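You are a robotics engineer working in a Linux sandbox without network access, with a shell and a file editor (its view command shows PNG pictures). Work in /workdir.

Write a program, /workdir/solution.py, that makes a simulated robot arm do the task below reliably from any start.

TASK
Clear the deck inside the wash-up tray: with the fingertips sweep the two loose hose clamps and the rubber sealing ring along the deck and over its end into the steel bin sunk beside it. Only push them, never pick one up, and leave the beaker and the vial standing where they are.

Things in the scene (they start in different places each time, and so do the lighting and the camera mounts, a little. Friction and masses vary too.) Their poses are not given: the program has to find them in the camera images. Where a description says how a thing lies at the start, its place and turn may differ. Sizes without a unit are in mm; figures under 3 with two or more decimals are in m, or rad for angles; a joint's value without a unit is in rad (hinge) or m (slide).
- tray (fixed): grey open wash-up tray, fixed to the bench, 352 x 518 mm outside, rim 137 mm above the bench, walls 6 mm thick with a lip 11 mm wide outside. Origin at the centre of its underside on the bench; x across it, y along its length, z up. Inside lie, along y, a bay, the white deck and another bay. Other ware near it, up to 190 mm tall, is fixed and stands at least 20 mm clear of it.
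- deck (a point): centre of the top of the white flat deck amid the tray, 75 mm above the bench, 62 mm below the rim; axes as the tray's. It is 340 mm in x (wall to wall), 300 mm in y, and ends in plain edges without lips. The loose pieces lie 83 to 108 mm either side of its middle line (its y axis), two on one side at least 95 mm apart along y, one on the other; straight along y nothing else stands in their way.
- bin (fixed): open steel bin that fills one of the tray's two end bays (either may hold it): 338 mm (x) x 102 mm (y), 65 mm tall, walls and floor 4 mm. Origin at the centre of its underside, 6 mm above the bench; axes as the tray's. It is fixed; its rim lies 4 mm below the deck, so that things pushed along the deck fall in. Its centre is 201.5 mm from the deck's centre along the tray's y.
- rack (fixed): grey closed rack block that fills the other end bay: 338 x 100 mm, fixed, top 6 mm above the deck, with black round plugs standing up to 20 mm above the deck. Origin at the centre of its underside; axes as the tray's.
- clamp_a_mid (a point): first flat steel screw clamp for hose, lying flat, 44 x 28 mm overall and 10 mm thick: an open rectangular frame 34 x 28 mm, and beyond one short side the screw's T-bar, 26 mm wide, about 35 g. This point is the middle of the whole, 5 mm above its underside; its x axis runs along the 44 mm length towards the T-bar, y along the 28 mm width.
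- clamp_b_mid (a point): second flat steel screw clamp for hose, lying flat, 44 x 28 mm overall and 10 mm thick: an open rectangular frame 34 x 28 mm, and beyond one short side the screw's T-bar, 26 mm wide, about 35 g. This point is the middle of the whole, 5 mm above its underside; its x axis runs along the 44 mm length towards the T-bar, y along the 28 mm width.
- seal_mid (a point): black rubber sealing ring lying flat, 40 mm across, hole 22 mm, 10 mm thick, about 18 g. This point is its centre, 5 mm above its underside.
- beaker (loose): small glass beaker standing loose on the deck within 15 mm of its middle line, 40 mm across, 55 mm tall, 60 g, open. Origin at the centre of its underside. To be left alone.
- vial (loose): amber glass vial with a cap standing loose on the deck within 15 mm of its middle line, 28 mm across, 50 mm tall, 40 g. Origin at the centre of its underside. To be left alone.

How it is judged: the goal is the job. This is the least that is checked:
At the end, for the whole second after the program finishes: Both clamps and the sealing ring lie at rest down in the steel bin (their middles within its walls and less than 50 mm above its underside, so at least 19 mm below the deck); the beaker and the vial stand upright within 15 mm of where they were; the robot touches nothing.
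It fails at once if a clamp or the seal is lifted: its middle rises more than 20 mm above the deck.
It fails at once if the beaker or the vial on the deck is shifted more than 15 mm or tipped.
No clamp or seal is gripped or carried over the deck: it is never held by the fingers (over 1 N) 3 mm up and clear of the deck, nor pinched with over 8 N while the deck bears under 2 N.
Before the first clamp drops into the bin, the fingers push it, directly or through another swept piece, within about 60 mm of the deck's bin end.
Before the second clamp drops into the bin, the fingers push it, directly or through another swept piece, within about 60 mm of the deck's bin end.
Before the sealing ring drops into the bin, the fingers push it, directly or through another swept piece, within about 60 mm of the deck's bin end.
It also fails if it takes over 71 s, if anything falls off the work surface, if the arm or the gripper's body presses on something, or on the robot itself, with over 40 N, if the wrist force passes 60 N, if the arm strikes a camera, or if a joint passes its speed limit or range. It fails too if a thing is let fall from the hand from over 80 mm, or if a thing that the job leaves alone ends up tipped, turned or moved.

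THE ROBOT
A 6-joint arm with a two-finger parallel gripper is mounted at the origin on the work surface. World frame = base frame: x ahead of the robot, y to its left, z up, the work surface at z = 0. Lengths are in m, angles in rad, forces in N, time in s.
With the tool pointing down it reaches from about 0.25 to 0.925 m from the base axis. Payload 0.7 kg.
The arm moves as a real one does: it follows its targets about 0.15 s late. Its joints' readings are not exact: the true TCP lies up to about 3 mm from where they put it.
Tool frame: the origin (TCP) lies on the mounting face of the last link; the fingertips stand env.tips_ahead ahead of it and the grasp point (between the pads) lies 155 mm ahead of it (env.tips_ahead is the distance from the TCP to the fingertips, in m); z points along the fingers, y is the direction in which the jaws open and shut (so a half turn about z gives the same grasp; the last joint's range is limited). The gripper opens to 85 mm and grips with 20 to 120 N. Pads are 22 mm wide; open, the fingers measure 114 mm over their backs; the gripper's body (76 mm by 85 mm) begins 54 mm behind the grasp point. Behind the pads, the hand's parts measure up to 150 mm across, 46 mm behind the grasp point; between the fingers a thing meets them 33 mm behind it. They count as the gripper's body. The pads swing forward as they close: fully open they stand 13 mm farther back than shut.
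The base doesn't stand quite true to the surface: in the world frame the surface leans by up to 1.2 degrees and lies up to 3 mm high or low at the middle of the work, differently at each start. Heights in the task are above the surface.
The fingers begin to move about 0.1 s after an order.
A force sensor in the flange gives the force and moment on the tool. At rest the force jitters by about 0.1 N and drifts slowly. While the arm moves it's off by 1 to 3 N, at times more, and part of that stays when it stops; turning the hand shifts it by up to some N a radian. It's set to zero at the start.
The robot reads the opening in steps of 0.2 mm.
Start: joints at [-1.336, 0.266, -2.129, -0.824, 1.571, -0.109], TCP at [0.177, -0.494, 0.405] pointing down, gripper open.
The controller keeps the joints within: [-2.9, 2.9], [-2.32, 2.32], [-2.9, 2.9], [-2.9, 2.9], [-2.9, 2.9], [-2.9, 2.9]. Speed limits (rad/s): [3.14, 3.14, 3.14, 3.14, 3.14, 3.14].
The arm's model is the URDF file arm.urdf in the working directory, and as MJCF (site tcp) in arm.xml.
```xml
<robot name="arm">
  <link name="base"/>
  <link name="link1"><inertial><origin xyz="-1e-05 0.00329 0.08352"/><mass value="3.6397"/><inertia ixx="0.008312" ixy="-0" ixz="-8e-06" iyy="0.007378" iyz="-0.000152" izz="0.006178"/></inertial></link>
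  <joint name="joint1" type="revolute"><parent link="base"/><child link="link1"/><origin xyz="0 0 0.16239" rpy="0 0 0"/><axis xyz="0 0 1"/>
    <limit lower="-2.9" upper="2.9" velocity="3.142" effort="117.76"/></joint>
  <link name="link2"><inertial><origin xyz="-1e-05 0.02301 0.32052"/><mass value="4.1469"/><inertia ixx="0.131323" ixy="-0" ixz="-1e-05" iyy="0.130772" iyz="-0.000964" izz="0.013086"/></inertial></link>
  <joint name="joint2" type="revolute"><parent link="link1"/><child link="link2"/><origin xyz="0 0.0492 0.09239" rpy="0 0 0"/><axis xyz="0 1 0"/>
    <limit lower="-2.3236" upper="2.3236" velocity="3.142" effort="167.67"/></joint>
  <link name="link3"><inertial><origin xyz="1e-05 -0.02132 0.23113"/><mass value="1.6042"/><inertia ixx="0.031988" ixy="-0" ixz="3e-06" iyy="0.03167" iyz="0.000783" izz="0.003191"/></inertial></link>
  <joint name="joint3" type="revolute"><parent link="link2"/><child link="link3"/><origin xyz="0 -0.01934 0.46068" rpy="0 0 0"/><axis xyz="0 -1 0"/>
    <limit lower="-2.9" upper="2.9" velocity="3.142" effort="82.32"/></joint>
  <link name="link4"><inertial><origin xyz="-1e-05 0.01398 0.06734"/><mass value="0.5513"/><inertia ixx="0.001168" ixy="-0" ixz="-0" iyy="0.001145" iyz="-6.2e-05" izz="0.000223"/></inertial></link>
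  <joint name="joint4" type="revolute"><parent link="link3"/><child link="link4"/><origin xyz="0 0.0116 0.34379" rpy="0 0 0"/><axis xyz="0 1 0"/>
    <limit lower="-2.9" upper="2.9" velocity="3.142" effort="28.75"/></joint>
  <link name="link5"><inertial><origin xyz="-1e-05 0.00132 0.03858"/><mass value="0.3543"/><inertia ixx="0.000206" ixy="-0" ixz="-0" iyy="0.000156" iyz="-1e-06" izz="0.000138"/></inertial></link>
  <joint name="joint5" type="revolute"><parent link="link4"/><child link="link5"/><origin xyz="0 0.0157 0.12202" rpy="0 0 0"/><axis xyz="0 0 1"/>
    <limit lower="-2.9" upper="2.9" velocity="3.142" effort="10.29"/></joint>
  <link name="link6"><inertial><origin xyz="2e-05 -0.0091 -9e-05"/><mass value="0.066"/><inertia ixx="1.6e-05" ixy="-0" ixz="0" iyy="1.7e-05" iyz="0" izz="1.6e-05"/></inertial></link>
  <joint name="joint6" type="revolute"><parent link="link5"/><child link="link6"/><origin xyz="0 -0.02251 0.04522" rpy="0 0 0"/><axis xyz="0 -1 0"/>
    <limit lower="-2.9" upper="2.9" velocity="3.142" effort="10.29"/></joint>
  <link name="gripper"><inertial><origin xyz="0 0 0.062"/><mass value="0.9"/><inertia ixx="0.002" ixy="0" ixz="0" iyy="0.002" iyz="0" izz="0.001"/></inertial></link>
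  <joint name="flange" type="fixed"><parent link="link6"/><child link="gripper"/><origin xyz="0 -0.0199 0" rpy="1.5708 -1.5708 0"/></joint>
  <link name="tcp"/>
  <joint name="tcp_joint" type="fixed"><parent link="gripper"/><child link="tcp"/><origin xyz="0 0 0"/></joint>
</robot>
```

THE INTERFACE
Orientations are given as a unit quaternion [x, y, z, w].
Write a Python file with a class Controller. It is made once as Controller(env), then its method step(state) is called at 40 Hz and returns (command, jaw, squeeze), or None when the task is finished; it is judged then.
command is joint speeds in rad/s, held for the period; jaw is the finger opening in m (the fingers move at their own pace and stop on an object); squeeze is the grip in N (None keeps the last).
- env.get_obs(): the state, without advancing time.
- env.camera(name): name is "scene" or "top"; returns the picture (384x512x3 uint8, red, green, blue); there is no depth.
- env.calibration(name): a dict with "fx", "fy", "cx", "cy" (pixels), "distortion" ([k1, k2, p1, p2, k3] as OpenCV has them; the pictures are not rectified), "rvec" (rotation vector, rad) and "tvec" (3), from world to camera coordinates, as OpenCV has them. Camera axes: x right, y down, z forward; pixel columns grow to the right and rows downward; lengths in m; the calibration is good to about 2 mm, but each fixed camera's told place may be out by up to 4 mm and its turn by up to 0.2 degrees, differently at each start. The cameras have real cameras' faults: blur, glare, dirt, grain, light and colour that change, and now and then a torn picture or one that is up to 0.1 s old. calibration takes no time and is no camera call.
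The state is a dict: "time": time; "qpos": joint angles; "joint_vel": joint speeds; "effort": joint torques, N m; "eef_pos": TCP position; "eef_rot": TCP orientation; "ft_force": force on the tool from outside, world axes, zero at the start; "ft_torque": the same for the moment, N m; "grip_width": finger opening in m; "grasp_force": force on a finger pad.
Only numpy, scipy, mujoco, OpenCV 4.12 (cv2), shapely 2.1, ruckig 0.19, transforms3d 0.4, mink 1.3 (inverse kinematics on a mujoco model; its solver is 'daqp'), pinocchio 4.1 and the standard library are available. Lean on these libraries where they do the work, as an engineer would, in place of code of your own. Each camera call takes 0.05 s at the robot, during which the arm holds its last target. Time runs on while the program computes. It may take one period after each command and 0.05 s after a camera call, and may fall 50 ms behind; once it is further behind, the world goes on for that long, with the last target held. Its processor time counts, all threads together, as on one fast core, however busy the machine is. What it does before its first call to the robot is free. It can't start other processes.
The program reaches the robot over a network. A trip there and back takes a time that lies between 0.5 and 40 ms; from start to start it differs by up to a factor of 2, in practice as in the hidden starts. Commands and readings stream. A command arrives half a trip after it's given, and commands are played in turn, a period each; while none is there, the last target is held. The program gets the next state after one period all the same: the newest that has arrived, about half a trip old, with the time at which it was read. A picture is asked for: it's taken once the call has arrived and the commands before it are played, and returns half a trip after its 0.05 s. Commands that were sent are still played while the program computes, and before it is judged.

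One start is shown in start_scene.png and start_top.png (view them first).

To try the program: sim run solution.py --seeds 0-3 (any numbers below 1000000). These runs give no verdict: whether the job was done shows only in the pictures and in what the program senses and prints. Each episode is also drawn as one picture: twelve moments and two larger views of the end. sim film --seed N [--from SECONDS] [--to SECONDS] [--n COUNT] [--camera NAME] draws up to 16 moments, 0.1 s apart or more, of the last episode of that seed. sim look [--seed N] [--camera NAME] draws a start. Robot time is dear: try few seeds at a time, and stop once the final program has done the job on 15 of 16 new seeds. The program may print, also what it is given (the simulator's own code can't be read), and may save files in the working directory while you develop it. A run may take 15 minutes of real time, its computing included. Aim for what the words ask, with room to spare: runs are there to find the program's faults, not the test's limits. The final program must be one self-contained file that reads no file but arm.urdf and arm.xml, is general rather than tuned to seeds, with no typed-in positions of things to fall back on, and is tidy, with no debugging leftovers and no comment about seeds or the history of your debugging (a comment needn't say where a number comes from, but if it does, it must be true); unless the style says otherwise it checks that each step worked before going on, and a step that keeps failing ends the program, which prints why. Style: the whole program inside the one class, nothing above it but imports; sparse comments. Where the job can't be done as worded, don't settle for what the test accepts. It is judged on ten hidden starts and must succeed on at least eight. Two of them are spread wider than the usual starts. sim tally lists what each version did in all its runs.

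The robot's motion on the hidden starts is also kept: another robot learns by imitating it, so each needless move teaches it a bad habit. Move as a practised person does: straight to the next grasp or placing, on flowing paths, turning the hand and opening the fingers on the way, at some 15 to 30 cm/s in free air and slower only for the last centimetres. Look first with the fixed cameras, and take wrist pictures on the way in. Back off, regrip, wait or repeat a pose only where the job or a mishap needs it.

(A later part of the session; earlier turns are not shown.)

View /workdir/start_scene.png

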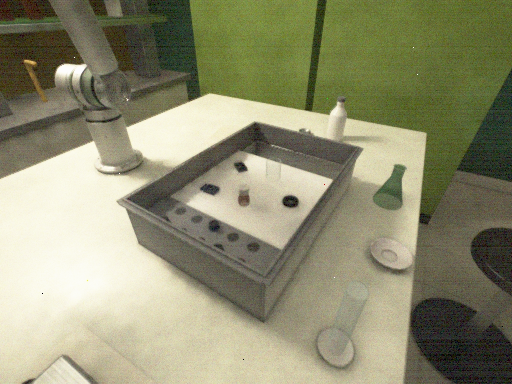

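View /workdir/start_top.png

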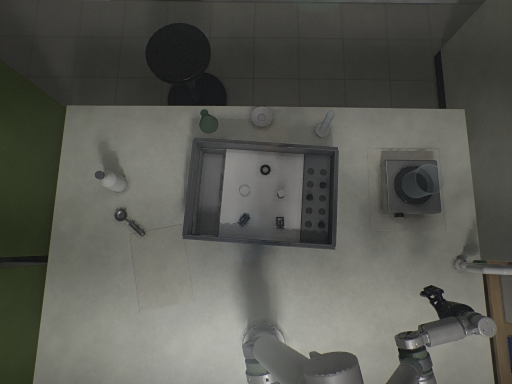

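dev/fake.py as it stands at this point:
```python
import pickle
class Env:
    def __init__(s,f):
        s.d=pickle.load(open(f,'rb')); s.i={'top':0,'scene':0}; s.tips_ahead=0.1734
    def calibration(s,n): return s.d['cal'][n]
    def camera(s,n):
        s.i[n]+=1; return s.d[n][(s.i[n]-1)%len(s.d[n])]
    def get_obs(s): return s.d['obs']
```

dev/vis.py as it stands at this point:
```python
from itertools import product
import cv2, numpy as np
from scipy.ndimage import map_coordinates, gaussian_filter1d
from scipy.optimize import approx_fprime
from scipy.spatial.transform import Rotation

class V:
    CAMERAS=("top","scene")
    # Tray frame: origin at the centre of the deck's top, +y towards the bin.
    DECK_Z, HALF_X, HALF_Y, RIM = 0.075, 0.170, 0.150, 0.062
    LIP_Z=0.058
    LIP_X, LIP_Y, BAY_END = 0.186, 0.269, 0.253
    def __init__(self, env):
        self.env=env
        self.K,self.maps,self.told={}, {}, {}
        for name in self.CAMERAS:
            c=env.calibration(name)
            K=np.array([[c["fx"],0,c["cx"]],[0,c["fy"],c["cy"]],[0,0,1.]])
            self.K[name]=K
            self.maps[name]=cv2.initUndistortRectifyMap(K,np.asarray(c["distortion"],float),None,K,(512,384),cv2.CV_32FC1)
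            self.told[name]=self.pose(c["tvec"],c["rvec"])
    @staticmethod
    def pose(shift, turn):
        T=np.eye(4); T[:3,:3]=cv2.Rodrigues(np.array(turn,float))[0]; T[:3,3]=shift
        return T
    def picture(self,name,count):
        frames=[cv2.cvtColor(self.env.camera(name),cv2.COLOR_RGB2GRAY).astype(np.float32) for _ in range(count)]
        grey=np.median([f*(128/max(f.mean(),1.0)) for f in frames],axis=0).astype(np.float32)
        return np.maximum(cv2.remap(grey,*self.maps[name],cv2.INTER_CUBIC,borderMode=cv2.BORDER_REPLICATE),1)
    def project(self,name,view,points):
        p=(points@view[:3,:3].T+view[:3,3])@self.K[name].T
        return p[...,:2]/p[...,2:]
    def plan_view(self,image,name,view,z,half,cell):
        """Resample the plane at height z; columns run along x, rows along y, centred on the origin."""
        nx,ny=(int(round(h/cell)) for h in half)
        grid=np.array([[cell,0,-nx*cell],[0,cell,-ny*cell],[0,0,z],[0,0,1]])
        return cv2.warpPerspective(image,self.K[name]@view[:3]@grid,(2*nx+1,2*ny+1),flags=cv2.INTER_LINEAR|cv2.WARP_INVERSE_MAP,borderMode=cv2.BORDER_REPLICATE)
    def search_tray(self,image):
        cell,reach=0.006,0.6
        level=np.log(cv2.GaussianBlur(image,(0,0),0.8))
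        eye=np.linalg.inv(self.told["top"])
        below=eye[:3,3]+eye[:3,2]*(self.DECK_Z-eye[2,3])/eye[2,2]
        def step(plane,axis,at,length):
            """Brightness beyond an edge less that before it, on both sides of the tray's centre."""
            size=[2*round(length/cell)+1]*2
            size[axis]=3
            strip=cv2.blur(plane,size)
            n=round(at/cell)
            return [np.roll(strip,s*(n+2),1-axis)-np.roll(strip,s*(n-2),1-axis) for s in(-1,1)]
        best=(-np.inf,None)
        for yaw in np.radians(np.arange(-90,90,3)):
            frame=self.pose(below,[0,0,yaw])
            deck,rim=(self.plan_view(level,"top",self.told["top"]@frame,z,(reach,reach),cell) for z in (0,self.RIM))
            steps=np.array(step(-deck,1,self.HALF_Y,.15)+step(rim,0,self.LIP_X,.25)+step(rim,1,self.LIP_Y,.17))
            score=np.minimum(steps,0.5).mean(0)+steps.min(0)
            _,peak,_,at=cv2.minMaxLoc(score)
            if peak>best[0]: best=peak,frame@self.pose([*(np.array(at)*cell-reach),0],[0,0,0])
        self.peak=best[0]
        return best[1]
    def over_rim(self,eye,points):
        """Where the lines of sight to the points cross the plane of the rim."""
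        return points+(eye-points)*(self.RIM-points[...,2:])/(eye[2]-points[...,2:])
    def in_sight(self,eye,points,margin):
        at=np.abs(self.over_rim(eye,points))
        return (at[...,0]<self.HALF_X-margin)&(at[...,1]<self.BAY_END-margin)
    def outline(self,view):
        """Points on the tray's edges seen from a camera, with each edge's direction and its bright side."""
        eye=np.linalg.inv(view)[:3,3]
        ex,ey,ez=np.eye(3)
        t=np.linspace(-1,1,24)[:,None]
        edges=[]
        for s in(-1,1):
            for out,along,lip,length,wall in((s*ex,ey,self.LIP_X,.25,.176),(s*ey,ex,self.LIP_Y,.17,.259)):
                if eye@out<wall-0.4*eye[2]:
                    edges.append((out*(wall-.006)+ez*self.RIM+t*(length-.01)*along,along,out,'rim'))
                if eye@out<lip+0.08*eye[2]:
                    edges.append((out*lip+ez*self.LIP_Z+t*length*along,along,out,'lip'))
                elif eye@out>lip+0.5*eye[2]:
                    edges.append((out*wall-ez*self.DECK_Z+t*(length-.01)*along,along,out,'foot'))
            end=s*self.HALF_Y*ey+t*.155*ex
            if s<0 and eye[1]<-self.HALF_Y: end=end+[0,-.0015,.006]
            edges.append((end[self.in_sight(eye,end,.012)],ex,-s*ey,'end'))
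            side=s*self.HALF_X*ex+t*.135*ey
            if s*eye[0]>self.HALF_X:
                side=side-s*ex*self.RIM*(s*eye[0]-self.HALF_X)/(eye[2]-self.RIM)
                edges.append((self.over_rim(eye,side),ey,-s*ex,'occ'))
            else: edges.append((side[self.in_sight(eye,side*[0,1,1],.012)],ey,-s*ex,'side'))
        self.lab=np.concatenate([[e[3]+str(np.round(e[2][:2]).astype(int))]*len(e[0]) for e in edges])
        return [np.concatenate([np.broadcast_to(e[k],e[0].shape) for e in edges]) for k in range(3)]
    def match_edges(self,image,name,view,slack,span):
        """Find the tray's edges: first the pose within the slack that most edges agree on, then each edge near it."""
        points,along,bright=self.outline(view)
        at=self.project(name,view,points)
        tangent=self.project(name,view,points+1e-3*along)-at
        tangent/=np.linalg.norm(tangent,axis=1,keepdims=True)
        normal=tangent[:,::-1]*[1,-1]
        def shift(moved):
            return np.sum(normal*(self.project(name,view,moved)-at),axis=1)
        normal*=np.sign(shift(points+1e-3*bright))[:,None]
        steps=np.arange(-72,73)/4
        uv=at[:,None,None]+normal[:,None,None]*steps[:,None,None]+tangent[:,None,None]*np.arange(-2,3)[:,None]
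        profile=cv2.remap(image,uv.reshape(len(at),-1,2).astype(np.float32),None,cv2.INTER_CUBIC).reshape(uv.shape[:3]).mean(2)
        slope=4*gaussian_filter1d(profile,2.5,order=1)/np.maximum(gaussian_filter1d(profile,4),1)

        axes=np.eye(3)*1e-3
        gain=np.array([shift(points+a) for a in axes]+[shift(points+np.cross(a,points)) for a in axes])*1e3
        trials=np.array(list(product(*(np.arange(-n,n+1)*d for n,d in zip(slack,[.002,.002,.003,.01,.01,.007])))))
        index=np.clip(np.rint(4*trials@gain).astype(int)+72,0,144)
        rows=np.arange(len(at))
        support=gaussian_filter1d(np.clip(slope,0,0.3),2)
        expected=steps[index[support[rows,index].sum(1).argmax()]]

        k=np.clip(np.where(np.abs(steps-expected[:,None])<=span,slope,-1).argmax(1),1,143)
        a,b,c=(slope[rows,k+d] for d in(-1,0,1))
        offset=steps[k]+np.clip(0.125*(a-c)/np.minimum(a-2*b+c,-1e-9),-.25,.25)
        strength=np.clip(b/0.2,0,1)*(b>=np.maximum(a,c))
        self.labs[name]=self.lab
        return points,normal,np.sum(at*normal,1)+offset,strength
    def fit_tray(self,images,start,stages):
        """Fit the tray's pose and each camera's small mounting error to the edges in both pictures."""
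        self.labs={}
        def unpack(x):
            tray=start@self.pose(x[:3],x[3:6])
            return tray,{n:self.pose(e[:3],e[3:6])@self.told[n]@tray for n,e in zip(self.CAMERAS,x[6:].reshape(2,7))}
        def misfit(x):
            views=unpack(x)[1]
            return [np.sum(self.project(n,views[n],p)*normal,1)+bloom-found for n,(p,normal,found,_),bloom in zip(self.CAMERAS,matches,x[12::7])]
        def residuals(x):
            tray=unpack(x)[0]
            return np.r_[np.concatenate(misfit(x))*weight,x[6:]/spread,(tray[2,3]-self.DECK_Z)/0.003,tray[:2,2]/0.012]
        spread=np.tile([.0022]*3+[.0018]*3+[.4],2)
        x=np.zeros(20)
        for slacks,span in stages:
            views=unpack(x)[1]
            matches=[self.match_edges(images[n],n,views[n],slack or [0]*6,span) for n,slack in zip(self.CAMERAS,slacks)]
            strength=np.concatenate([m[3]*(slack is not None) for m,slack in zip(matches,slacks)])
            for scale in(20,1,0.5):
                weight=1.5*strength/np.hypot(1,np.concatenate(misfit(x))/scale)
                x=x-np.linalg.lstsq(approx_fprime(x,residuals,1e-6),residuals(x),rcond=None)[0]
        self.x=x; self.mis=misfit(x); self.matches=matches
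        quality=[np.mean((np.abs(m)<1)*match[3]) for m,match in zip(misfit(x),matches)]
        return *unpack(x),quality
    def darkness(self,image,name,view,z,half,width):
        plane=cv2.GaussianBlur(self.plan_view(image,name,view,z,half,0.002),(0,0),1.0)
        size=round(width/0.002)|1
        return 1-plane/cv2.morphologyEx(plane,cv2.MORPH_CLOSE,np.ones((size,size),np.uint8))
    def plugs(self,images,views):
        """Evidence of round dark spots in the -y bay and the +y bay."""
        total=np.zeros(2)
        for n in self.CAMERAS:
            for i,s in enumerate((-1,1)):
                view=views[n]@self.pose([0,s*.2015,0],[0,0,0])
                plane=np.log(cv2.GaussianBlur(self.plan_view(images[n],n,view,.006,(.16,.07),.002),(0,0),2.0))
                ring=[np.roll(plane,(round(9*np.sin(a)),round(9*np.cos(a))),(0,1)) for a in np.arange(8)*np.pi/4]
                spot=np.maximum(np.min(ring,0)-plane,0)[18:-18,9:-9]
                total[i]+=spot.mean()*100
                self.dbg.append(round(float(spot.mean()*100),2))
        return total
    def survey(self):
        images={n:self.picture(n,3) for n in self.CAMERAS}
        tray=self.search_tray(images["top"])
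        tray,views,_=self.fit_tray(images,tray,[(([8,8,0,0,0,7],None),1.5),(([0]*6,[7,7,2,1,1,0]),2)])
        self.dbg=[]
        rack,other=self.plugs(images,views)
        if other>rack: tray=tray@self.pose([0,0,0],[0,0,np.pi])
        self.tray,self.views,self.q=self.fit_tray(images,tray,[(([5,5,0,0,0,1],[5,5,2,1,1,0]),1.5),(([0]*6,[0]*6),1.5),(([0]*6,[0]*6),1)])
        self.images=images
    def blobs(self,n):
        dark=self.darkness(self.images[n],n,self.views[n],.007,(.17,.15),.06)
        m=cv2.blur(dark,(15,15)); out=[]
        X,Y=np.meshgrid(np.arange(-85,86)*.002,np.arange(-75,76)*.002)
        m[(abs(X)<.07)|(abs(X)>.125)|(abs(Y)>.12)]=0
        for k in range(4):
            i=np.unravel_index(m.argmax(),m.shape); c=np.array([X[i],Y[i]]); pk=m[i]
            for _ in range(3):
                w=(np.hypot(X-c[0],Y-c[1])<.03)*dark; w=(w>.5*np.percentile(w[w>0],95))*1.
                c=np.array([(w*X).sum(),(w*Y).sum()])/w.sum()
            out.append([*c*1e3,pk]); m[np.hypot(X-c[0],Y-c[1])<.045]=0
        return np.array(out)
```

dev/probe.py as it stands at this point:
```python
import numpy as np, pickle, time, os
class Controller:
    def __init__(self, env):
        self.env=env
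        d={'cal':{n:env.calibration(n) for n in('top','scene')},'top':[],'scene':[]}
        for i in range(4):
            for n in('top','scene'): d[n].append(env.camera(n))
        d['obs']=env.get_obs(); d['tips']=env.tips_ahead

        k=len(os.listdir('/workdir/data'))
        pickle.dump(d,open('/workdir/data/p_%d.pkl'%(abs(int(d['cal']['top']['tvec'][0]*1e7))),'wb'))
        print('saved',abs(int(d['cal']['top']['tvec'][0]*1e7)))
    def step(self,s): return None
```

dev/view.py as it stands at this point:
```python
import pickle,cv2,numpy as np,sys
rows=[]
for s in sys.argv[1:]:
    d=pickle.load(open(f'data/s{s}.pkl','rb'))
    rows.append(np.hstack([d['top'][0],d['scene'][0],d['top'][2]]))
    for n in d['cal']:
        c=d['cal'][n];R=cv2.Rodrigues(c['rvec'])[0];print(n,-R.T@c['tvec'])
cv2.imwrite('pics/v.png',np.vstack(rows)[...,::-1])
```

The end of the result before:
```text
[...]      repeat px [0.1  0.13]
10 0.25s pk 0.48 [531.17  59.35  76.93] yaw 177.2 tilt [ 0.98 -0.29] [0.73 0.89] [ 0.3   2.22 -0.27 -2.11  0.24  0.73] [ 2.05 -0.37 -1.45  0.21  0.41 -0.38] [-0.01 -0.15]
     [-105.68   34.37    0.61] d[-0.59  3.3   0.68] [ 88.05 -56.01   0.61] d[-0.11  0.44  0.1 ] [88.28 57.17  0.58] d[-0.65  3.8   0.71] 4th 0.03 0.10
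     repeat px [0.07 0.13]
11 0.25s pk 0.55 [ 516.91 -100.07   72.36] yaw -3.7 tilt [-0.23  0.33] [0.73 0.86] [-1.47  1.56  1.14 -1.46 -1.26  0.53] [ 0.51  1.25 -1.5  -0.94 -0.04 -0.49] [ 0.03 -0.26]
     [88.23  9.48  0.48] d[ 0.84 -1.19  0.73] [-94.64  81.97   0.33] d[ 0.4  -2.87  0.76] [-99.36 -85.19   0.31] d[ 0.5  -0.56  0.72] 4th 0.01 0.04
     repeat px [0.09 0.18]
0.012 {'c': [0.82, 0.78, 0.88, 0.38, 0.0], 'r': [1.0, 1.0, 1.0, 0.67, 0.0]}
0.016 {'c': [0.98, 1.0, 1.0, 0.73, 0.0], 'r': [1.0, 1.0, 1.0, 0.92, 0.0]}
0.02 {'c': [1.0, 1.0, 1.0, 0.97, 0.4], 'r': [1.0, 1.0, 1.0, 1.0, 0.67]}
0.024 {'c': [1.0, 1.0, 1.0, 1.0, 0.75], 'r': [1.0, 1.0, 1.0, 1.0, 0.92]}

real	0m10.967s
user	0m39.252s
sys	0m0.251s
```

```bash
cd /workdir; cat > solution.py <<'E'
from itertools import product

import cv2
import mink
import mujoco
import numpy as np
import ruckig
from scipy.interpolate import BPoly
from scipy.ndimage import gaussian_filter1d
from scipy.optimize import approx_fprime
from scipy.spatial.transform import Rotation, Slerp


class Controller:
    """Sweeps the loose pieces off the deck into the bin, one fingertip stroke each.

    Places are in the deck frame: origin at the centre of the deck's top, +y towards the bin, z up.
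    """

    class Failure(Exception):
        pass

    DT = 0.025
    CAMERAS = ("top", "scene")
    CELL = 0.002

    DECK_Z, HALF_X, HALF_Y, BAY_END, WALL, RIM = 0.075, 0.170, 0.150, 0.253, 0.006, 0.062
    LIP_X, LIP_Y, LIP_Z = 0.186, 0.269, 0.058
    PIECES, PIECE_RADIUS = 3, 0.026

    FORK = 0.020
    HOVER = 0.0025
    LANE = 0.098
    STROKE_END = 0.156
    AIR_SPEED, SWEEP_SPEED, TOUCH_SPEED = 0.28, 0.13, 0.015
    MAX_STROKES = 6

    def __init__(self, env):
        cv2.setNumThreads(1)
        self.model = mujoco.MjModel.from_xml_path("arm.xml")
        self.arm = mink.Configuration(self.model)
        self.task = mink.FrameTask("tcp", "site", position_cost=1.0, orientation_cost=1.0)
        self.limits = [mink.ConfigurationLimit(self.model)]
        self.env = env
        self.lens, self.maps, self.told = {}, {}, {}
        for name in self.CAMERAS:
            c = env.calibration(name)
            lens = np.array([[c["fx"], 0, c["cx"]], [0, c["fy"], c["cy"]], [0, 0, 1.0]])
            self.lens[name] = lens
            self.maps[name] = cv2.initUndistortRectifyMap(
                lens, np.asarray(c["distortion"], float), None, lens, (512, 384), cv2.CV_32FC1)
            self.told[name] = self.pose(c["tvec"], c["rvec"])
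        self.grid = np.stack(np.meshgrid(*(
            np.arange(-round(h / self.CELL), round(h / self.CELL) + 1) * self.CELL
            for h in (self.HALF_X, self.HALF_Y))), axis=-1)
        self.jaw = self.FORK
        self.touches = []
        self.job = self.run()

    def step(self, state):
        self.state = state
        try:
            return next(self.job), self.jaw, 20.0
        except StopIteration:
            return None
        except self.Failure as why:
            print(f"Stopped: {why}")
            return None

    # The job

    def run(self):
        pieces = self.survey()
        self.arm.update(self.state["qpos"])
        hand = np.linalg.inv(self.deck) @ self.arm.get_transform_frame_to_world("tcp", "site").as_matrix()
        self.tip = hand[:3, 3] + hand[:3, 2] * self.env.tips_ahead
        self.turn = Rotation.from_matrix(hand[:3, :3])
        for _ in range(self.MAX_STROKES):
            piece, start = self.choose(pieces)
            rest = [p for p in pieces if p is not piece]
            swept = yield from self.sweep(piece, start)
            if swept and rest and not self.strays(rest):
                pieces = rest
                continue
            yield from self.withdraw()
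            pieces = self.look(2)
            if not pieces:
                print("The deck is clear.")
                return
        raise self.Failure(f"{len(pieces)} piece(s) still on the deck after {self.MAX_STROKES} strokes")

    def choose(self, pieces):
        """The next piece, and the y at which the fingertips come down behind it."""
        options = []
        for piece in pieces:
            lane = [p[1] for p in pieces if p is not piece and abs(p[0] - piece[0]) < 0.06]
            behind = max([-self.HALF_Y] + [y + self.PIECE_RADIUS for y in lane if y < piece[1]])
            room = piece[1] - self.PIECE_RADIUS - behind
            start = piece[1] - self.PIECE_RADIUS - min(room / 2, 0.024)
            ahead = sum(y > piece[1] for y in lane)
            options.append(((room < 0.026, ahead, abs(piece[0] - self.tip[0])), piece, start))
        (cramped, _, _), piece, start = min(options, key=lambda option: option[0])
        if cramped:
            raise self.Failure("no room for the fingers behind any piece")
        return piece, start

    def sweep(self, piece, start):
        side, out = np.sign(piece[0]), abs(piece[0])
        # Two parted fingertips cradle a piece; the hand turned edgewise fits nearer the wall or the glassware.
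        if 0.078 < out < 0.119:
            self.jaw, heading, x = self.FORK, np.pi / 2, np.clip(out, 0.088, 0.112)
        elif 0.052 < out < 0.146:
            self.jaw, heading, x = 0.0, 0.0, np.clip(out, 0.060, 0.138)
        else:
            raise self.Failure(f"a piece lies out of the hand's reach, {out * 1000:.0f} mm from the middle line")
        x_end = x if self.jaw == 0.0 else x + np.clip(self.LANE - x, *np.array([-.05, .05]) * (self.STROKE_END - start))
        landing = np.array([side * x, start, 0.0])
        expected = self.deck_height(landing)
        landing[2] = expected + (0.004 if self.touches else 0.008)

        yield from self.follow(self.arc_to(landing), self.AIR_SPEED, self.facing(heading), self.TOUCH_SPEED)
        height = yield from self.touch_down(expected - 0.010)
        if height > expected + 0.007:
            print("The fingertips came down on something.")
            return False
        self.touches.append([*landing[:2], height])

        end = np.array([side * x_end, self.STROKE_END, 0.0])
        end[2] = self.deck_height(end) + self.HOVER
        yield from self.slide(height + self.HOVER, end)
        return True

    def withdraw(self):
        """Up and out over the bin, where the arm hides none of the deck."""
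        x, y, z = self.tip
        park = [x, self.BAY_END, 0.145]
        yield from self.follow([self.tip, [x, y, max(z, 0.12)], park], self.AIR_SPEED)
        for _ in range(6):
            yield self.command()

    def deck_height(self, point):
        """Height of the deck as the arm feels it: the cameras' plane, corrected by the touches so far."""
        if not self.touches:
            return 0.0
        return float(np.mean(self.touches, axis=0)[2])

    # Motion

    def facing(self, heading):
        """Fingers down on the deck's normal, by the smaller of the two equivalent turns."""
        turns = [Rotation.from_euler("xz", [np.pi, heading + flip]) for flip in (0, np.pi)]
        return min(turns, key=lambda turn: (turn * self.turn.inv()).magnitude())

    def arc_to(self, goal):
        """Bezier control points of a path that clears everything on the way and ends straight down."""
        if self.tip[2] > self.RIM:
            above = [*goal[:2], self.tip[2]]
            return [self.tip, above, above, goal]
        lift = [0, 0, 0.05 if goal[0] * self.tip[0] > 0 else 0.125]
        return [self.tip, self.tip + lift, goal + lift, goal]

    def timed(self, controls, speed, end_speed=0.0):
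        """Points a period apart on a Bezier curve, each with the share of the way covered."""
        curve = BPoly(np.array(controls, float)[:, None], [0, 1])
        u = np.linspace(0, 1, 300)
        length = np.r_[0, np.cumsum(np.linalg.norm(np.diff(curve(u), axis=0), axis=1))]
        if length[-1] < 1e-4:
            return []
        plan, motion = ruckig.InputParameter(1), ruckig.Trajectory(1)
        plan.current_position, plan.target_position, plan.target_velocity = [0.0], [length[-1]], [end_speed]
        plan.max_velocity, plan.max_acceleration, plan.max_jerk = [speed], [0.8], [6.0]
        ruckig.Ruckig(1).calculate(plan, motion)
        times = np.linspace(0, motion.duration, int(np.ceil(motion.duration / self.DT)) + 1)[1:]
        way = np.array([motion.at_time(t)[0][0] for t in times])
        return list(zip(curve(np.interp(way, length, u)), way / length[-1]))

    def command(self):
        """Joint speeds that bring the arm's target to the wanted fingertip pose in one period."""
        hand = self.pose(self.tip, self.turn.as_rotvec()) @ self.pose([0, 0, -self.env.tips_ahead], [0, 0, 0])
        self.task.set_target(mink.SE3.from_matrix(self.deck @ hand))
        before = self.arm.q
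        for _ in range(2):
            speeds = mink.solve_ik(self.arm, [self.task], self.DT, "daqp", damping=1e-6, limits=self.limits)
            self.arm.integrate_inplace(speeds, self.DT)
        speeds = (self.arm.q - before) / self.DT
        speeds /= max(1.0, np.abs(speeds).max() / 2.0)
        self.arm.update(before + speeds * self.DT)
        return speeds

    def felt(self):
        """The measured fingertip position and wrist force."""
        turn = self.deck[:3, :3]
        tip = self.state["eef_pos"] + Rotation.from_quat(self.state["eef_rot"]).apply([0, 0, self.env.tips_ahead])
        return (tip - self.deck[:3, 3]) @ turn, self.state["ft_force"] @ turn

    def follow(self, controls, speed, turn=None, end_speed=0.0):
        turning = Slerp([0, 1], Rotation.concatenate([self.turn, self.turn if turn is None else turn]))
        for self.tip, share in self.timed(controls, speed, end_speed):
            share = np.clip(share / 0.75, 0, 1)
            self.turn = turning(share * share * (3 - 2 * share))
            yield self.command()

    def touch_down(self, floor):
        """Sink until the fingertips meet something; returns their height there."""
        lifts = []
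        while self.tip[2] > floor:
            tip, force = self.felt()
            lifts.append(force[2])
            if len(lifts) > 3 and force[2] > np.median(lifts[-10:]) + 3.0:
                return tip[2]
            self.tip = self.tip - [0, 0, self.TOUCH_SPEED * self.DT]
            yield self.command()
        raise self.Failure("the fingertips did not find the deck")

    def slide(self, height, end):
        start = np.r_[self.tip[:2], height]
        for point, _ in self.timed([start, end], self.SWEEP_SPEED):
            self.tip = np.r_[point[:2], min(point[2], self.tip[2] + 0.002)]
            yield self.command()

    # Finding the tray

    @staticmethod
    def pose(shift, turn):
        pose = np.eye(4)
        pose[:3, :3], pose[:3, 3] = cv2.Rodrigues(np.array(turn, float))[0], shift
        return pose

    def picture(self, name, count):
        """An undistorted grey picture; the median of several frames drops grain and tears."""
        frames = [cv2.cvtColor(self.env.camera(name), cv2.COLOR_RGB2GRAY).astype(np.float32) for _ in range(count)]
        frames = [frame * (128 / max(float(frame.mean()), 1.0)) for frame in frames]
        grey = np.median(frames, axis=0) if count > 1 else frames[0]
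        return np.maximum(cv2.remap(grey, *self.maps[name], cv2.INTER_CUBIC, borderMode=cv2.BORDER_REPLICATE), 1)

    def project(self, name, view, points):
        p = (points @ view[:3, :3].T + view[:3, 3]) @ self.lens[name].T
        return p[..., :2] / p[..., 2:]

    def plan_view(self, image, name, view, z, half, cell):
        """The plane at height z seen from above, centred on the origin: columns along x, rows along y."""
        nx, ny = (round(h / cell) for h in half)
        grid = np.array([[cell, 0, -nx * cell], [0, cell, -ny * cell], [0, 0, z], [0, 0, 1]])
        return cv2.warpPerspective(image, self.lens[name] @ view[:3] @ grid, (2 * nx + 1, 2 * ny + 1),
                                   flags=cv2.INTER_LINEAR | cv2.WARP_INVERSE_MAP, borderMode=cv2.BORDER_REPLICATE)

    def survey(self):
        """Find the deck, its bin end and the pieces on it."""
        still, near = [0] * 6, [5, 5, 2, 1, 1, 0]
        for _ in range(3):
            images = {name: self.picture(name, 3) for name in self.CAMERAS}
            deck, views, _ = self.fit_tray(
                images, self.search_tray(images["top"]), [([8, 8, 0, 0, 0, 7], None), (still, [7, 7, 2, 1, 1, 0])])
            rack, other = (self.plugs(images, views, end) for end in (-1, 1))
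            if other > rack:
                deck, rack, other = deck @ self.pose([0, 0, 0], [0, 0, np.pi]), other, rack
            self.deck, self.views, fit = self.fit_tray(
                images, deck, [([5, 5, 0, 0, 0, 1], near), (still, still), (still, still)])
            dark = {name: self.darkness(images[name], name) for name in self.CAMERAS}
            pieces = self.first_pieces(dark)
            if min(fit) < 0.35:
                why = "the tray was not found in both pictures"
            elif rack < 1.5 * other:
                why = "the rack could not be told from the bin"
            elif len(pieces) < self.PIECES:
                why = f"only {len(pieces)} of the {self.PIECES} pieces were found"
            else:
                # Whatever else is dark (the vial, shadows) is ignored in that camera from here on.
                away = np.all([np.linalg.norm(self.grid - p, axis=-1) > 0.036 for p in pieces], axis=0)
                middle = np.abs(self.grid[..., 0]) < 0.085
                self.clutter = {name: cv2.dilate(np.uint8((d > 0.25) & away & middle), np.ones((5, 5), np.uint8)) > 0
                                for name, d in dark.items()}
                return pieces
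        raise self.Failure(why)

    def search_tray(self, image):
        """Rough deck pose, up to a half turn: a bright deck between dark bays, in a dark rim."""
        cell, reach = 0.006, 0.6
        level = np.log(cv2.GaussianBlur(image, (0, 0), 0.8))
        eye = np.linalg.inv(self.told["top"])
        centre = eye[:3, 3] + eye[:3, 2] * (self.DECK_Z - eye[2, 3]) / eye[2, 2]

        def steps(plane, axis, at, half_length):
            size = [2 * round(half_length / cell) + 1] * 2
            size[axis] = 3
            strip, n = cv2.blur(plane, size), round(at / cell)
            return [np.roll(strip, s * (n + 2), 1 - axis) - np.roll(strip, s * (n - 2), 1 - axis) for s in (-1, 1)]

        found = []
        for yaw in np.radians(np.arange(-90, 90, 3)):
            frame = self.pose(centre, [0, 0, yaw])
            deck, rim = (self.plan_view(level, "top", self.told["top"] @ frame, z, (reach, reach), cell)
                         for z in (0, self.LIP_Z))
            edges = np.array(steps(-deck, 1, self.HALF_Y, 0.15)
                             + steps(rim, 0, self.LIP_X, 0.25) + steps(rim, 1, self.LIP_Y, 0.17))
            _, peak, _, at = cv2.minMaxLoc(np.minimum(edges, 0.5).mean(0) + edges.min(0))
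            found.append((peak, frame @ self.pose([*(np.array(at) * cell - reach), 0], [0, 0, 0])))
        return max(found, key=lambda f: f[0])[1]

    def over_rim(self, eye, points):
        """Where the lines of sight to the points cross the plane of the rim."""
        return points + (eye - points) * (self.RIM - points[..., 2:]) / (eye[2] - points[..., 2:])

    def in_sight(self, eye, points, margin):
        at = np.abs(self.over_rim(eye, points))
        return (at[..., 0] < self.HALF_X - margin) & (at[..., 1] < self.BAY_END - margin)

    def outline(self, view):
        """Points on the tray's visible edges, with each edge's direction, its bright side and its weight."""
        eye = np.linalg.inv(view)[:3, 3]
        ex, ey, ez = np.eye(3)
        t = np.linspace(-1, 1, 24)[:, None]
        edges = []
        for s in (-1, 1):
            for out, along, inner, lip, length in ((s * ex, ey, self.HALF_X, self.LIP_X, 0.24),
                                                   (s * ey, ex, self.BAY_END, self.LIP_Y, 0.16)):
                line, slant = t * length * along, (eye @ out - lip) / eye[2]
                if slant < -0.4:
                    edges.append((line + out * inner + ez * self.RIM, along, out, self.RIMW))
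                if slant < 0.08:
                    edges.append((line + out * lip + ez * self.LIP_Z, along, out, 1.0))
                if slant > 0.5:
                    edges.append((line + out * (inner + self.WALL) - ez * self.DECK_Z, along, out, 1.0))
            end = s * self.HALF_Y * ey + t * 0.155 * ex
            if s < 0 and eye[1] < -self.HALF_Y:
                end = end + [0, -0.0015, 0.006]  # the rack's top edge hides the deck's
            edges.append((end[self.in_sight(eye, end, 0.012)], ex, -s * ey, 1.0))
            side = s * self.HALF_X * ex + t * 0.135 * ey
            side = side[self.in_sight(eye, side * [0, 1, 1], 0.012)]
            if s * eye[0] > self.HALF_X:
                side = self.over_rim(eye, side) * [0, 1, 1] + s * self.HALF_X * ex
            edges.append((side, ey, -s * ex, 1.0))
        return [np.concatenate([np.broadcast_to(e[k], e[0].shape) for e in edges]) for k in range(4)]

    RIMW = 0.0

    def match_edges(self, image, name, view, slack):
        """Find the pose within the slack that most edges agree on, then each edge point close to it."""
        points, along, bright, weight = self.outline(view)
        at = self.project(name, view, points)
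        tangent = self.project(name, view, points + 1e-3 * along) - at
        tangent /= np.linalg.norm(tangent, axis=1, keepdims=True)
        normal = tangent[:, ::-1] * [1, -1]

        def shift(motion):
            return np.sum(normal * (self.project(name, view, points + 1e-3 * motion) - at), axis=1) * 1e3

        normal *= np.sign(shift(bright))[:, None]
        steps = np.arange(-72, 73) / 4
        uv = (at[:, None, None] + normal[:, None, None] * steps[:, None, None]
              + tangent[:, None, None] * np.arange(-2, 3)[:, None])
        profile = cv2.remap(image, np.float32(uv.reshape(len(at), -1, 2)), None, cv2.INTER_CUBIC)
        profile = profile.reshape(uv.shape[:3]).mean(2)
        slope = 4 * gaussian_filter1d(profile, 2.5, order=1) / np.maximum(gaussian_filter1d(profile, 4), 1)

        gain = np.array([shift(a) for a in np.eye(3)] + [shift(np.cross(a, points)) for a in np.eye(3)])
        strides = [0.002, 0.002, 0.003, 0.01, 0.01, 0.007]
        trials = np.array(list(product(*(np.arange(-n, n + 1) * d for n, d in zip(slack, strides)))))
        index = np.clip(np.rint(4 * trials @ gain).astype(int) + 72, 0, len(steps) - 1)
        rows = np.arange(len(at))
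        support = gaussian_filter1d(np.clip(slope, 0, 0.3), 2)
        expected = steps[index[support[rows, index].sum(1).argmax()]]

        k = np.clip(np.where(np.abs(steps - expected[:, None]) <= 1.5, slope, -1).argmax(1), 1, len(steps) - 2)
        a, b, c = (slope[rows, k + d] for d in (-1, 0, 1))
        offset = steps[k] + np.clip(0.125 * (a - c) / np.minimum(a - 2 * b + c, -1e-9), -0.25, 0.25)
        strength = np.clip(b / 0.2, 0, 1) * (b >= np.maximum(a, c)) * weight[:, 0]
        return points, normal, np.sum(at * normal, axis=1) + offset, strength

    def fit_tray(self, images, start, stages):
        """Fit the deck's pose, and each camera's mounting error and bloom, to the edges in both pictures."""
        spread = np.tile([0.0022] * 3 + [0.0018] * 3 + [0.4], 2)

        def unpack(x):
            deck = start @ self.pose(x[:3], x[3:6])
            return deck, {name: self.pose(e[:3], e[3:6]) @ self.told[name] @ deck
                          for name, e in zip(self.CAMERAS, x[6:].reshape(2, 7))}

        def misfit(x):
            views = unpack(x)[1]
            return [np.sum(self.project(name, views[name], points) * normal, axis=1) + bloom - found
                    for name, (points, normal, found, _), bloom in zip(self.CAMERAS, matches, x[12::7])]

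        def residuals(x):
            deck = unpack(x)[0]
            return np.r_[np.concatenate(misfit(x)) * weight, x[6:] / spread,
                         (deck[2, 3] - self.DECK_Z) / 0.003, deck[:2, 2] / 0.012]

        x = np.zeros(20)
        for slacks in stages:
            views = unpack(x)[1]
            matches = [self.match_edges(images[name], name, views[name], slack or [0] * 6)
                       for name, slack in zip(self.CAMERAS, slacks)]
            strength = np.concatenate([m[3] * (slack is not None) for m, slack in zip(matches, slacks)])
            for scale in (20, 1, 0.5):
                weight = 1.5 * strength / np.hypot(1, np.concatenate(misfit(x)) / scale)
                x = x - np.linalg.lstsq(approx_fprime(x, residuals, 1e-6), residuals(x), rcond=None)[0]
        fit = [np.mean((np.abs(off) < 1) * m[3]) for off, m in zip(misfit(x), matches)]
        return *unpack(x), fit

    def plugs(self, images, views, end):
        """How much of round dark spots the cameras see in the bay at one end."""
        total = 0.0
        for name in self.CAMERAS:
            view = views[name] @ self.pose([0, end * 0.2015, 0], [0, 0, 0])
            plane = self.plan_view(images[name], name, view, 0.006, (0.16, 0.07), self.CELL)
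            plane = np.log(cv2.GaussianBlur(plane, (0, 0), 2.0))
            ring = [np.roll(plane, (round(9 * np.sin(a)), round(9 * np.cos(a))), (0, 1))
                    for a in np.arange(8) * np.pi / 4]
            total += np.maximum(np.min(ring, axis=0) - plane, 0)[18:-18, 9:-9].mean()
        return total

    # Finding the pieces

    def deck_view(self, image, name):
        return self.plan_view(image, name, self.views[name], 0.006, (self.HALF_X, self.HALF_Y), self.CELL)

    def darkness(self, image, name):
        """How much darker than its surroundings each place on the deck is, from 0 to 1."""
        plane = cv2.GaussianBlur(self.deck_view(image, name), (0, 0), 1.0)
        return 1 - plane / cv2.morphologyEx(plane, cv2.MORPH_CLOSE, np.ones((31, 31), np.uint8))

    def centre(self, dark, near):
        """The middle of the dark patch near a place."""
        for _ in range(3):
            window = np.linalg.norm(self.grid - near, axis=-1) < 0.03
            patch = window & (dark >= 0.5 * np.percentile(dark[window], 95))
            near = self.grid[patch].mean(0)
        return near

    def first_pieces(self, dark):
        """The darkest piece-sized patches in the two lanes that both cameras see."""
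        top, scene = (np.maximum(cv2.blur(dark[name], (15, 15)), 0) for name in self.CAMERAS)
        score = np.sqrt((top + 0.03) * (scene + 0.03)) * (np.abs(np.abs(self.grid[..., 0]) - 0.096) < 0.03)
        pieces = []
        while len(pieces) < self.PIECES and score.max() > 0.2:
            k = np.unravel_index(score.argmax(), score.shape)
            pieces.append(self.centre(dark["top" if top[k] > 0.25 else "scene"], self.grid[k]))
            score[np.linalg.norm(self.grid - self.grid[k], axis=-1) < 0.06] = 0
        return pieces

    def hidden(self, name):
        """The places on the deck that the arm, the walls or the glassware hide from a camera."""
        data = mujoco.MjData(self.model)
        data.qpos[:] = self.state["qpos"]
        mujoco.mj_kinematics(self.model, data)
        tcp, ahead = data.site_xpos[0], data.site_xmat[0].reshape(3, 3)[:, 2]
        chain = [data.body(f"link{i}").xpos for i in range(2, 7)] + [tcp + ahead * d for d in (0, 0.09, 0.17)]
        spheres = np.column_stack([chain, [0.09, 0.085, 0.07, 0.06, 0.06, 0.055, 0.075, 0.035]])
        spheres = np.linspace(spheres[:-1], spheres[1:], 12).reshape(-1, 4)
        view = self.views[name] @ np.linalg.inv(self.deck)
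        depth = spheres[:, :3] @ view[2, :3] + view[2, 3]
        mask = np.zeros(self.maps[name][0].shape, np.uint8)
        for (u, v), radius, z in zip(self.project(name, view, spheres[:, :3]), spheres[:, 3], depth):
            if z > 0.1:
                cv2.circle(mask, (round(u), round(v)), round(1.1 * self.lens[name][0, 0] * radius / z), 255, -1)
        eye = np.linalg.inv(self.views[name])[:3, 3]
        points = np.dstack([self.grid, np.full(self.grid.shape[:2], 0.006)])
        return (self.deck_view(mask, name) > 0) | ~self.in_sight(eye, points, 0.003) | self.clutter[name]

    def look(self, frames):
        """The pieces that can be seen on the deck now."""
        dark, seen = {}, {}
        for name in self.CAMERAS:
            dark[name] = self.darkness(self.picture(name, frames), name)
            seen[name] = ~self.hidden(name)
        votes = sum(np.float32(seen[name]) for name in self.CAMERAS)
        both = sum(dark[name] * seen[name] for name in self.CAMERAS) / np.maximum(votes, 1)
        score = cv2.blur(both, (15, 15))
        self.dbg = dark, seen, both, score.copy()
        pieces = []
        while score.max() > 0.33:
            near = self.centre(both, self.grid[np.unravel_index(score.argmax(), score.shape)])
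            distance = np.linalg.norm(self.grid - near, axis=-1)
            score[(distance < 0.036) | (score == score.max())] = 0
            pieces.append(near)
        return pieces

    def strays(self, expected):
        """Whether anything but the pieces still to be swept is seen on the deck."""
        return any(min(np.linalg.norm(p - e) for e in expected) > 0.012 for p in self.look(1))
E
cat > dev/mk.py <<'E'
import sys
src=open('/workdir/solution.py').read().replace('class Controller:','class Base:')
src+='''

import pickle, os, time
class Controller(Base):
    def __init__(self, env):
        self.rec={'cal':{n:env.calibration(n) for n in('top','scene')},'top':[],'scene':[],'log':[],'looks':[]}
        rec=self.rec
        class E:
            tips_ahead=env.tips_ahead
            calibration=staticmethod(env.calibration)
            def camera(s,n):
                im=env.camera(n); rec[n].append(im); return im
        super().__init__(E())
    def survey(self):
        p=super().survey(); self.rec['deck']=self.deck; self.rec['pieces']=p
        print('deck',(self.deck[:3,3]*1e3).round(1),'yaw %.1f'%np.degrees(np.arctan2(self.deck[1,0],self.deck[0,0])),'tilt',np.degrees(self.deck[:2,2]).round(2),'pieces',(np.array(p)*1e3).round().tolist())
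        return p
    def look(self,f):
        p=super().look(f); self.rec['looks'].append((len(self.rec['top']),f,self.state,p)); print('t %.1f look'%self.state['time'],(np.array(p)*1e3).round().tolist()); return p
    def step(self,s):
        self.rec['obs']=self.rec.get('obs',s)
        r=super().step(s)
        if hasattr(self,'tip'):
            self.rec['log'].append(np.r_[s['time'],self.tip,np.concatenate(self.felt()),s['grip_width'],s['grasp_force'],s['qpos'],self.arm.q])
        if r is None:
            k=abs(int(self.rec['cal']['top']['tvec'][0]*1e7)); self.rec['touches']=self.touches
            print('touches',(np.array(self.touches)*1e3).round(1).tolist(),'saved',k); pickle.dump(self.rec,open('/workdir/data/p_%d.pkl'%k,'wb'))
        return r
'''
if len(sys.argv)>1: src+=open(sys.argv[1]).read()
open('/workdir/dev/logged.py','w').write(src)
E
cat > dev/go.sh <<'E'
cd /workdir; python dev/mk.py $2; sim run dev/logged.py --seeds $1 | tee /tmp/o.txt
python - <<'P'
import re,os
t=open('/tmp/o.txt').read()
for blk in re.split(r'(?m)^seed ',t)[1:]:
    k=re.findall(r'saved (\d+)',blk)
    if k: os.rename(f'data/p_{k[0]}.pkl','data/r%s.pkl'%blk.split(':')[0])
P
E
cat > dev/dry.py <<'E'
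import sys,time; sys.path[:0]=['dev','.']
from solution import *; from fake import Env
np.set_printoptions(precision=1,suppress=True,linewidth=200)
for s in range(12):
    e=Env(f'data/s{s}.pkl'); c=Controller(e); c.state=e.d['obs']; t=time.process_time(); p=c.survey(); t=time.process_time()-t
    t2=time.process_time(); l=c.look(1); t2=time.process_time()-t2
    print(s,'%.2f %.3f'%(t,t2),c.deck[:3,3]*1e3,np.degrees(c.deck[:2,2]).round(2).tolist(),(np.array(p)*1e3).round().tolist(),(np.array(l)*1e3).round().tolist())
c=Controller(Env('data/s0.pkl')); 
for i in range(20): t=time.process_time(); r=c.step(e.d['obs']); t=time.process_time()-t
print(r,t)
E
python dev/dry.py
```

```text
0 0.76 0.142 [555.  -97.3  78.3] [0.02, 0.07] [[94.0, -61.0], [106.0, 62.0], [-87.0, -30.0]] [[95.0, -60.0], [106.0, 64.0], [161.0, 127.0], [159.0, -128.0], [-87.0, -28.0], [162.0, 79.0], [162.0, -7.0], [161.0, -59.0], [162.0, 45.0]]
1 0.76 0.065 [515.  110.4  74. ] [0.84, 0.47] [[-91.0, 3.0], [96.0, -58.0], [88.0, 79.0]] [[-90.0, 4.0], [97.0, -57.0], [87.0, 81.0]]
2 0.77 0.098 [593.5 -19.8  75.8] [-0.07, -0.65] [[92.0, 73.0], [91.0, -64.0], [-97.0, -70.0]] [[91.0, 74.0], [90.0, -64.0], [-97.0, -68.0], [162.0, -134.0], [167.0, 125.0], [167.0, 56.0]]
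3 0.68 0.156 [ 589.2 -101.2   75.4] [-0.69, 0.43] [[90.0, -77.0], [93.0, 60.0], [-107.0, 36.0]] [[92.0, -76.0], [94.0, 62.0], [-105.0, 37.0], [-161.0, 127.0], [-159.0, -129.0], [-161.0, 92.0], [-161.0, 56.0], [-161.0, 4.0], [-160.0, -93.0], [-160.0, -58.0], [166.0, 132.0], [159.0, -139.0]]
4 0.71 0.082 [547.8 115.4  76.1] [0.9, 0.43] [[-107.0, -28.0], [88.0, 51.0], [84.0, -57.0]] [[-106.0, -28.0], [88.0, 52.0], [85.0, -56.0], [156.0, -140.0]]
5 0.74 0.130 [519.7  85.6  75. ] [-0.16, -0.49] [[-84.0, -55.0], [-95.0, 76.0], [89.0, 67.0]] [[-83.0, -56.0], [-96.0, 76.0], [89.0, 66.0], [-164.0, -128.0], [-165.0, -43.0], [-165.0, -91.0], [-163.0, 131.0], [-165.0, 13.0], [-165.0, 64.0]]
6 0.70 0.081 [563.2 -36.8  76.6] [0.68, 0.01] [[87.0, -57.0], [-85.0, -58.0], [-103.0, 84.0]] [[87.0, -57.0], [-84.0, -59.0], [-103.0, 83.0], [164.0, -135.0]]
7 0.74 0.097 [605.8  79.8  77.7] [-0.59, -0.7] [[96.0, 69.0], [88.0, -75.0], [-88.0, -21.0]] [[96.0, 69.0], [88.0, -75.0], [-88.0, -20.0], [160.0, -135.0], [-163.0, 134.0], [166.0, 125.0]]
8 0.84 0.112 [561.2 -41.3  74.7] [0.28, 0.18] [[-92.0, 74.0], [-102.0, -57.0], [87.0, -23.0]] [[-92.0, 73.0], [-103.0, -56.0], [87.0, -24.0], [-162.0, 133.0], [-165.0, -130.0], [-166.0, -96.0], [-166.0, -26.0]]
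9 0.88 0.131 [592.8   8.3  74.1] [0.33, 0.71] [[-89.0, 59.0], [103.0, 86.0], [-86.0, -53.0]] [[-90.0, 59.0], [102.0, 86.0], [-86.0, -54.0], [-163.0, -125.0], [-163.0, 27.0], [-163.0, -19.0], [-163.0, -88.0], [-163.0, 75.0], [-162.0, 128.0]]
10 0.86 0.093 [531.9  58.5  77.2] [0.68, 0.02] [[-106.0, 34.0], [88.0, 58.0], [88.0, -56.0]] [[-105.0, 36.0], [89.0, 59.0], [89.0, -55.0], [158.0, -136.0]]
11 0.66 0.080 [516.7 -99.9  72.2] [-0.21, 0.4] [[89.0, 9.0], [-95.0, 82.0], [-99.0, -85.0]] [[88.0, 9.0], [-95.0, 81.0], [-100.0, -85.0], [-166.0, 133.0]]
(array([ 0.5, -0.2, -0.3, -0.1,  0. ,  0.7]), 0.02, 20.0) 0.00021696000000126503
```

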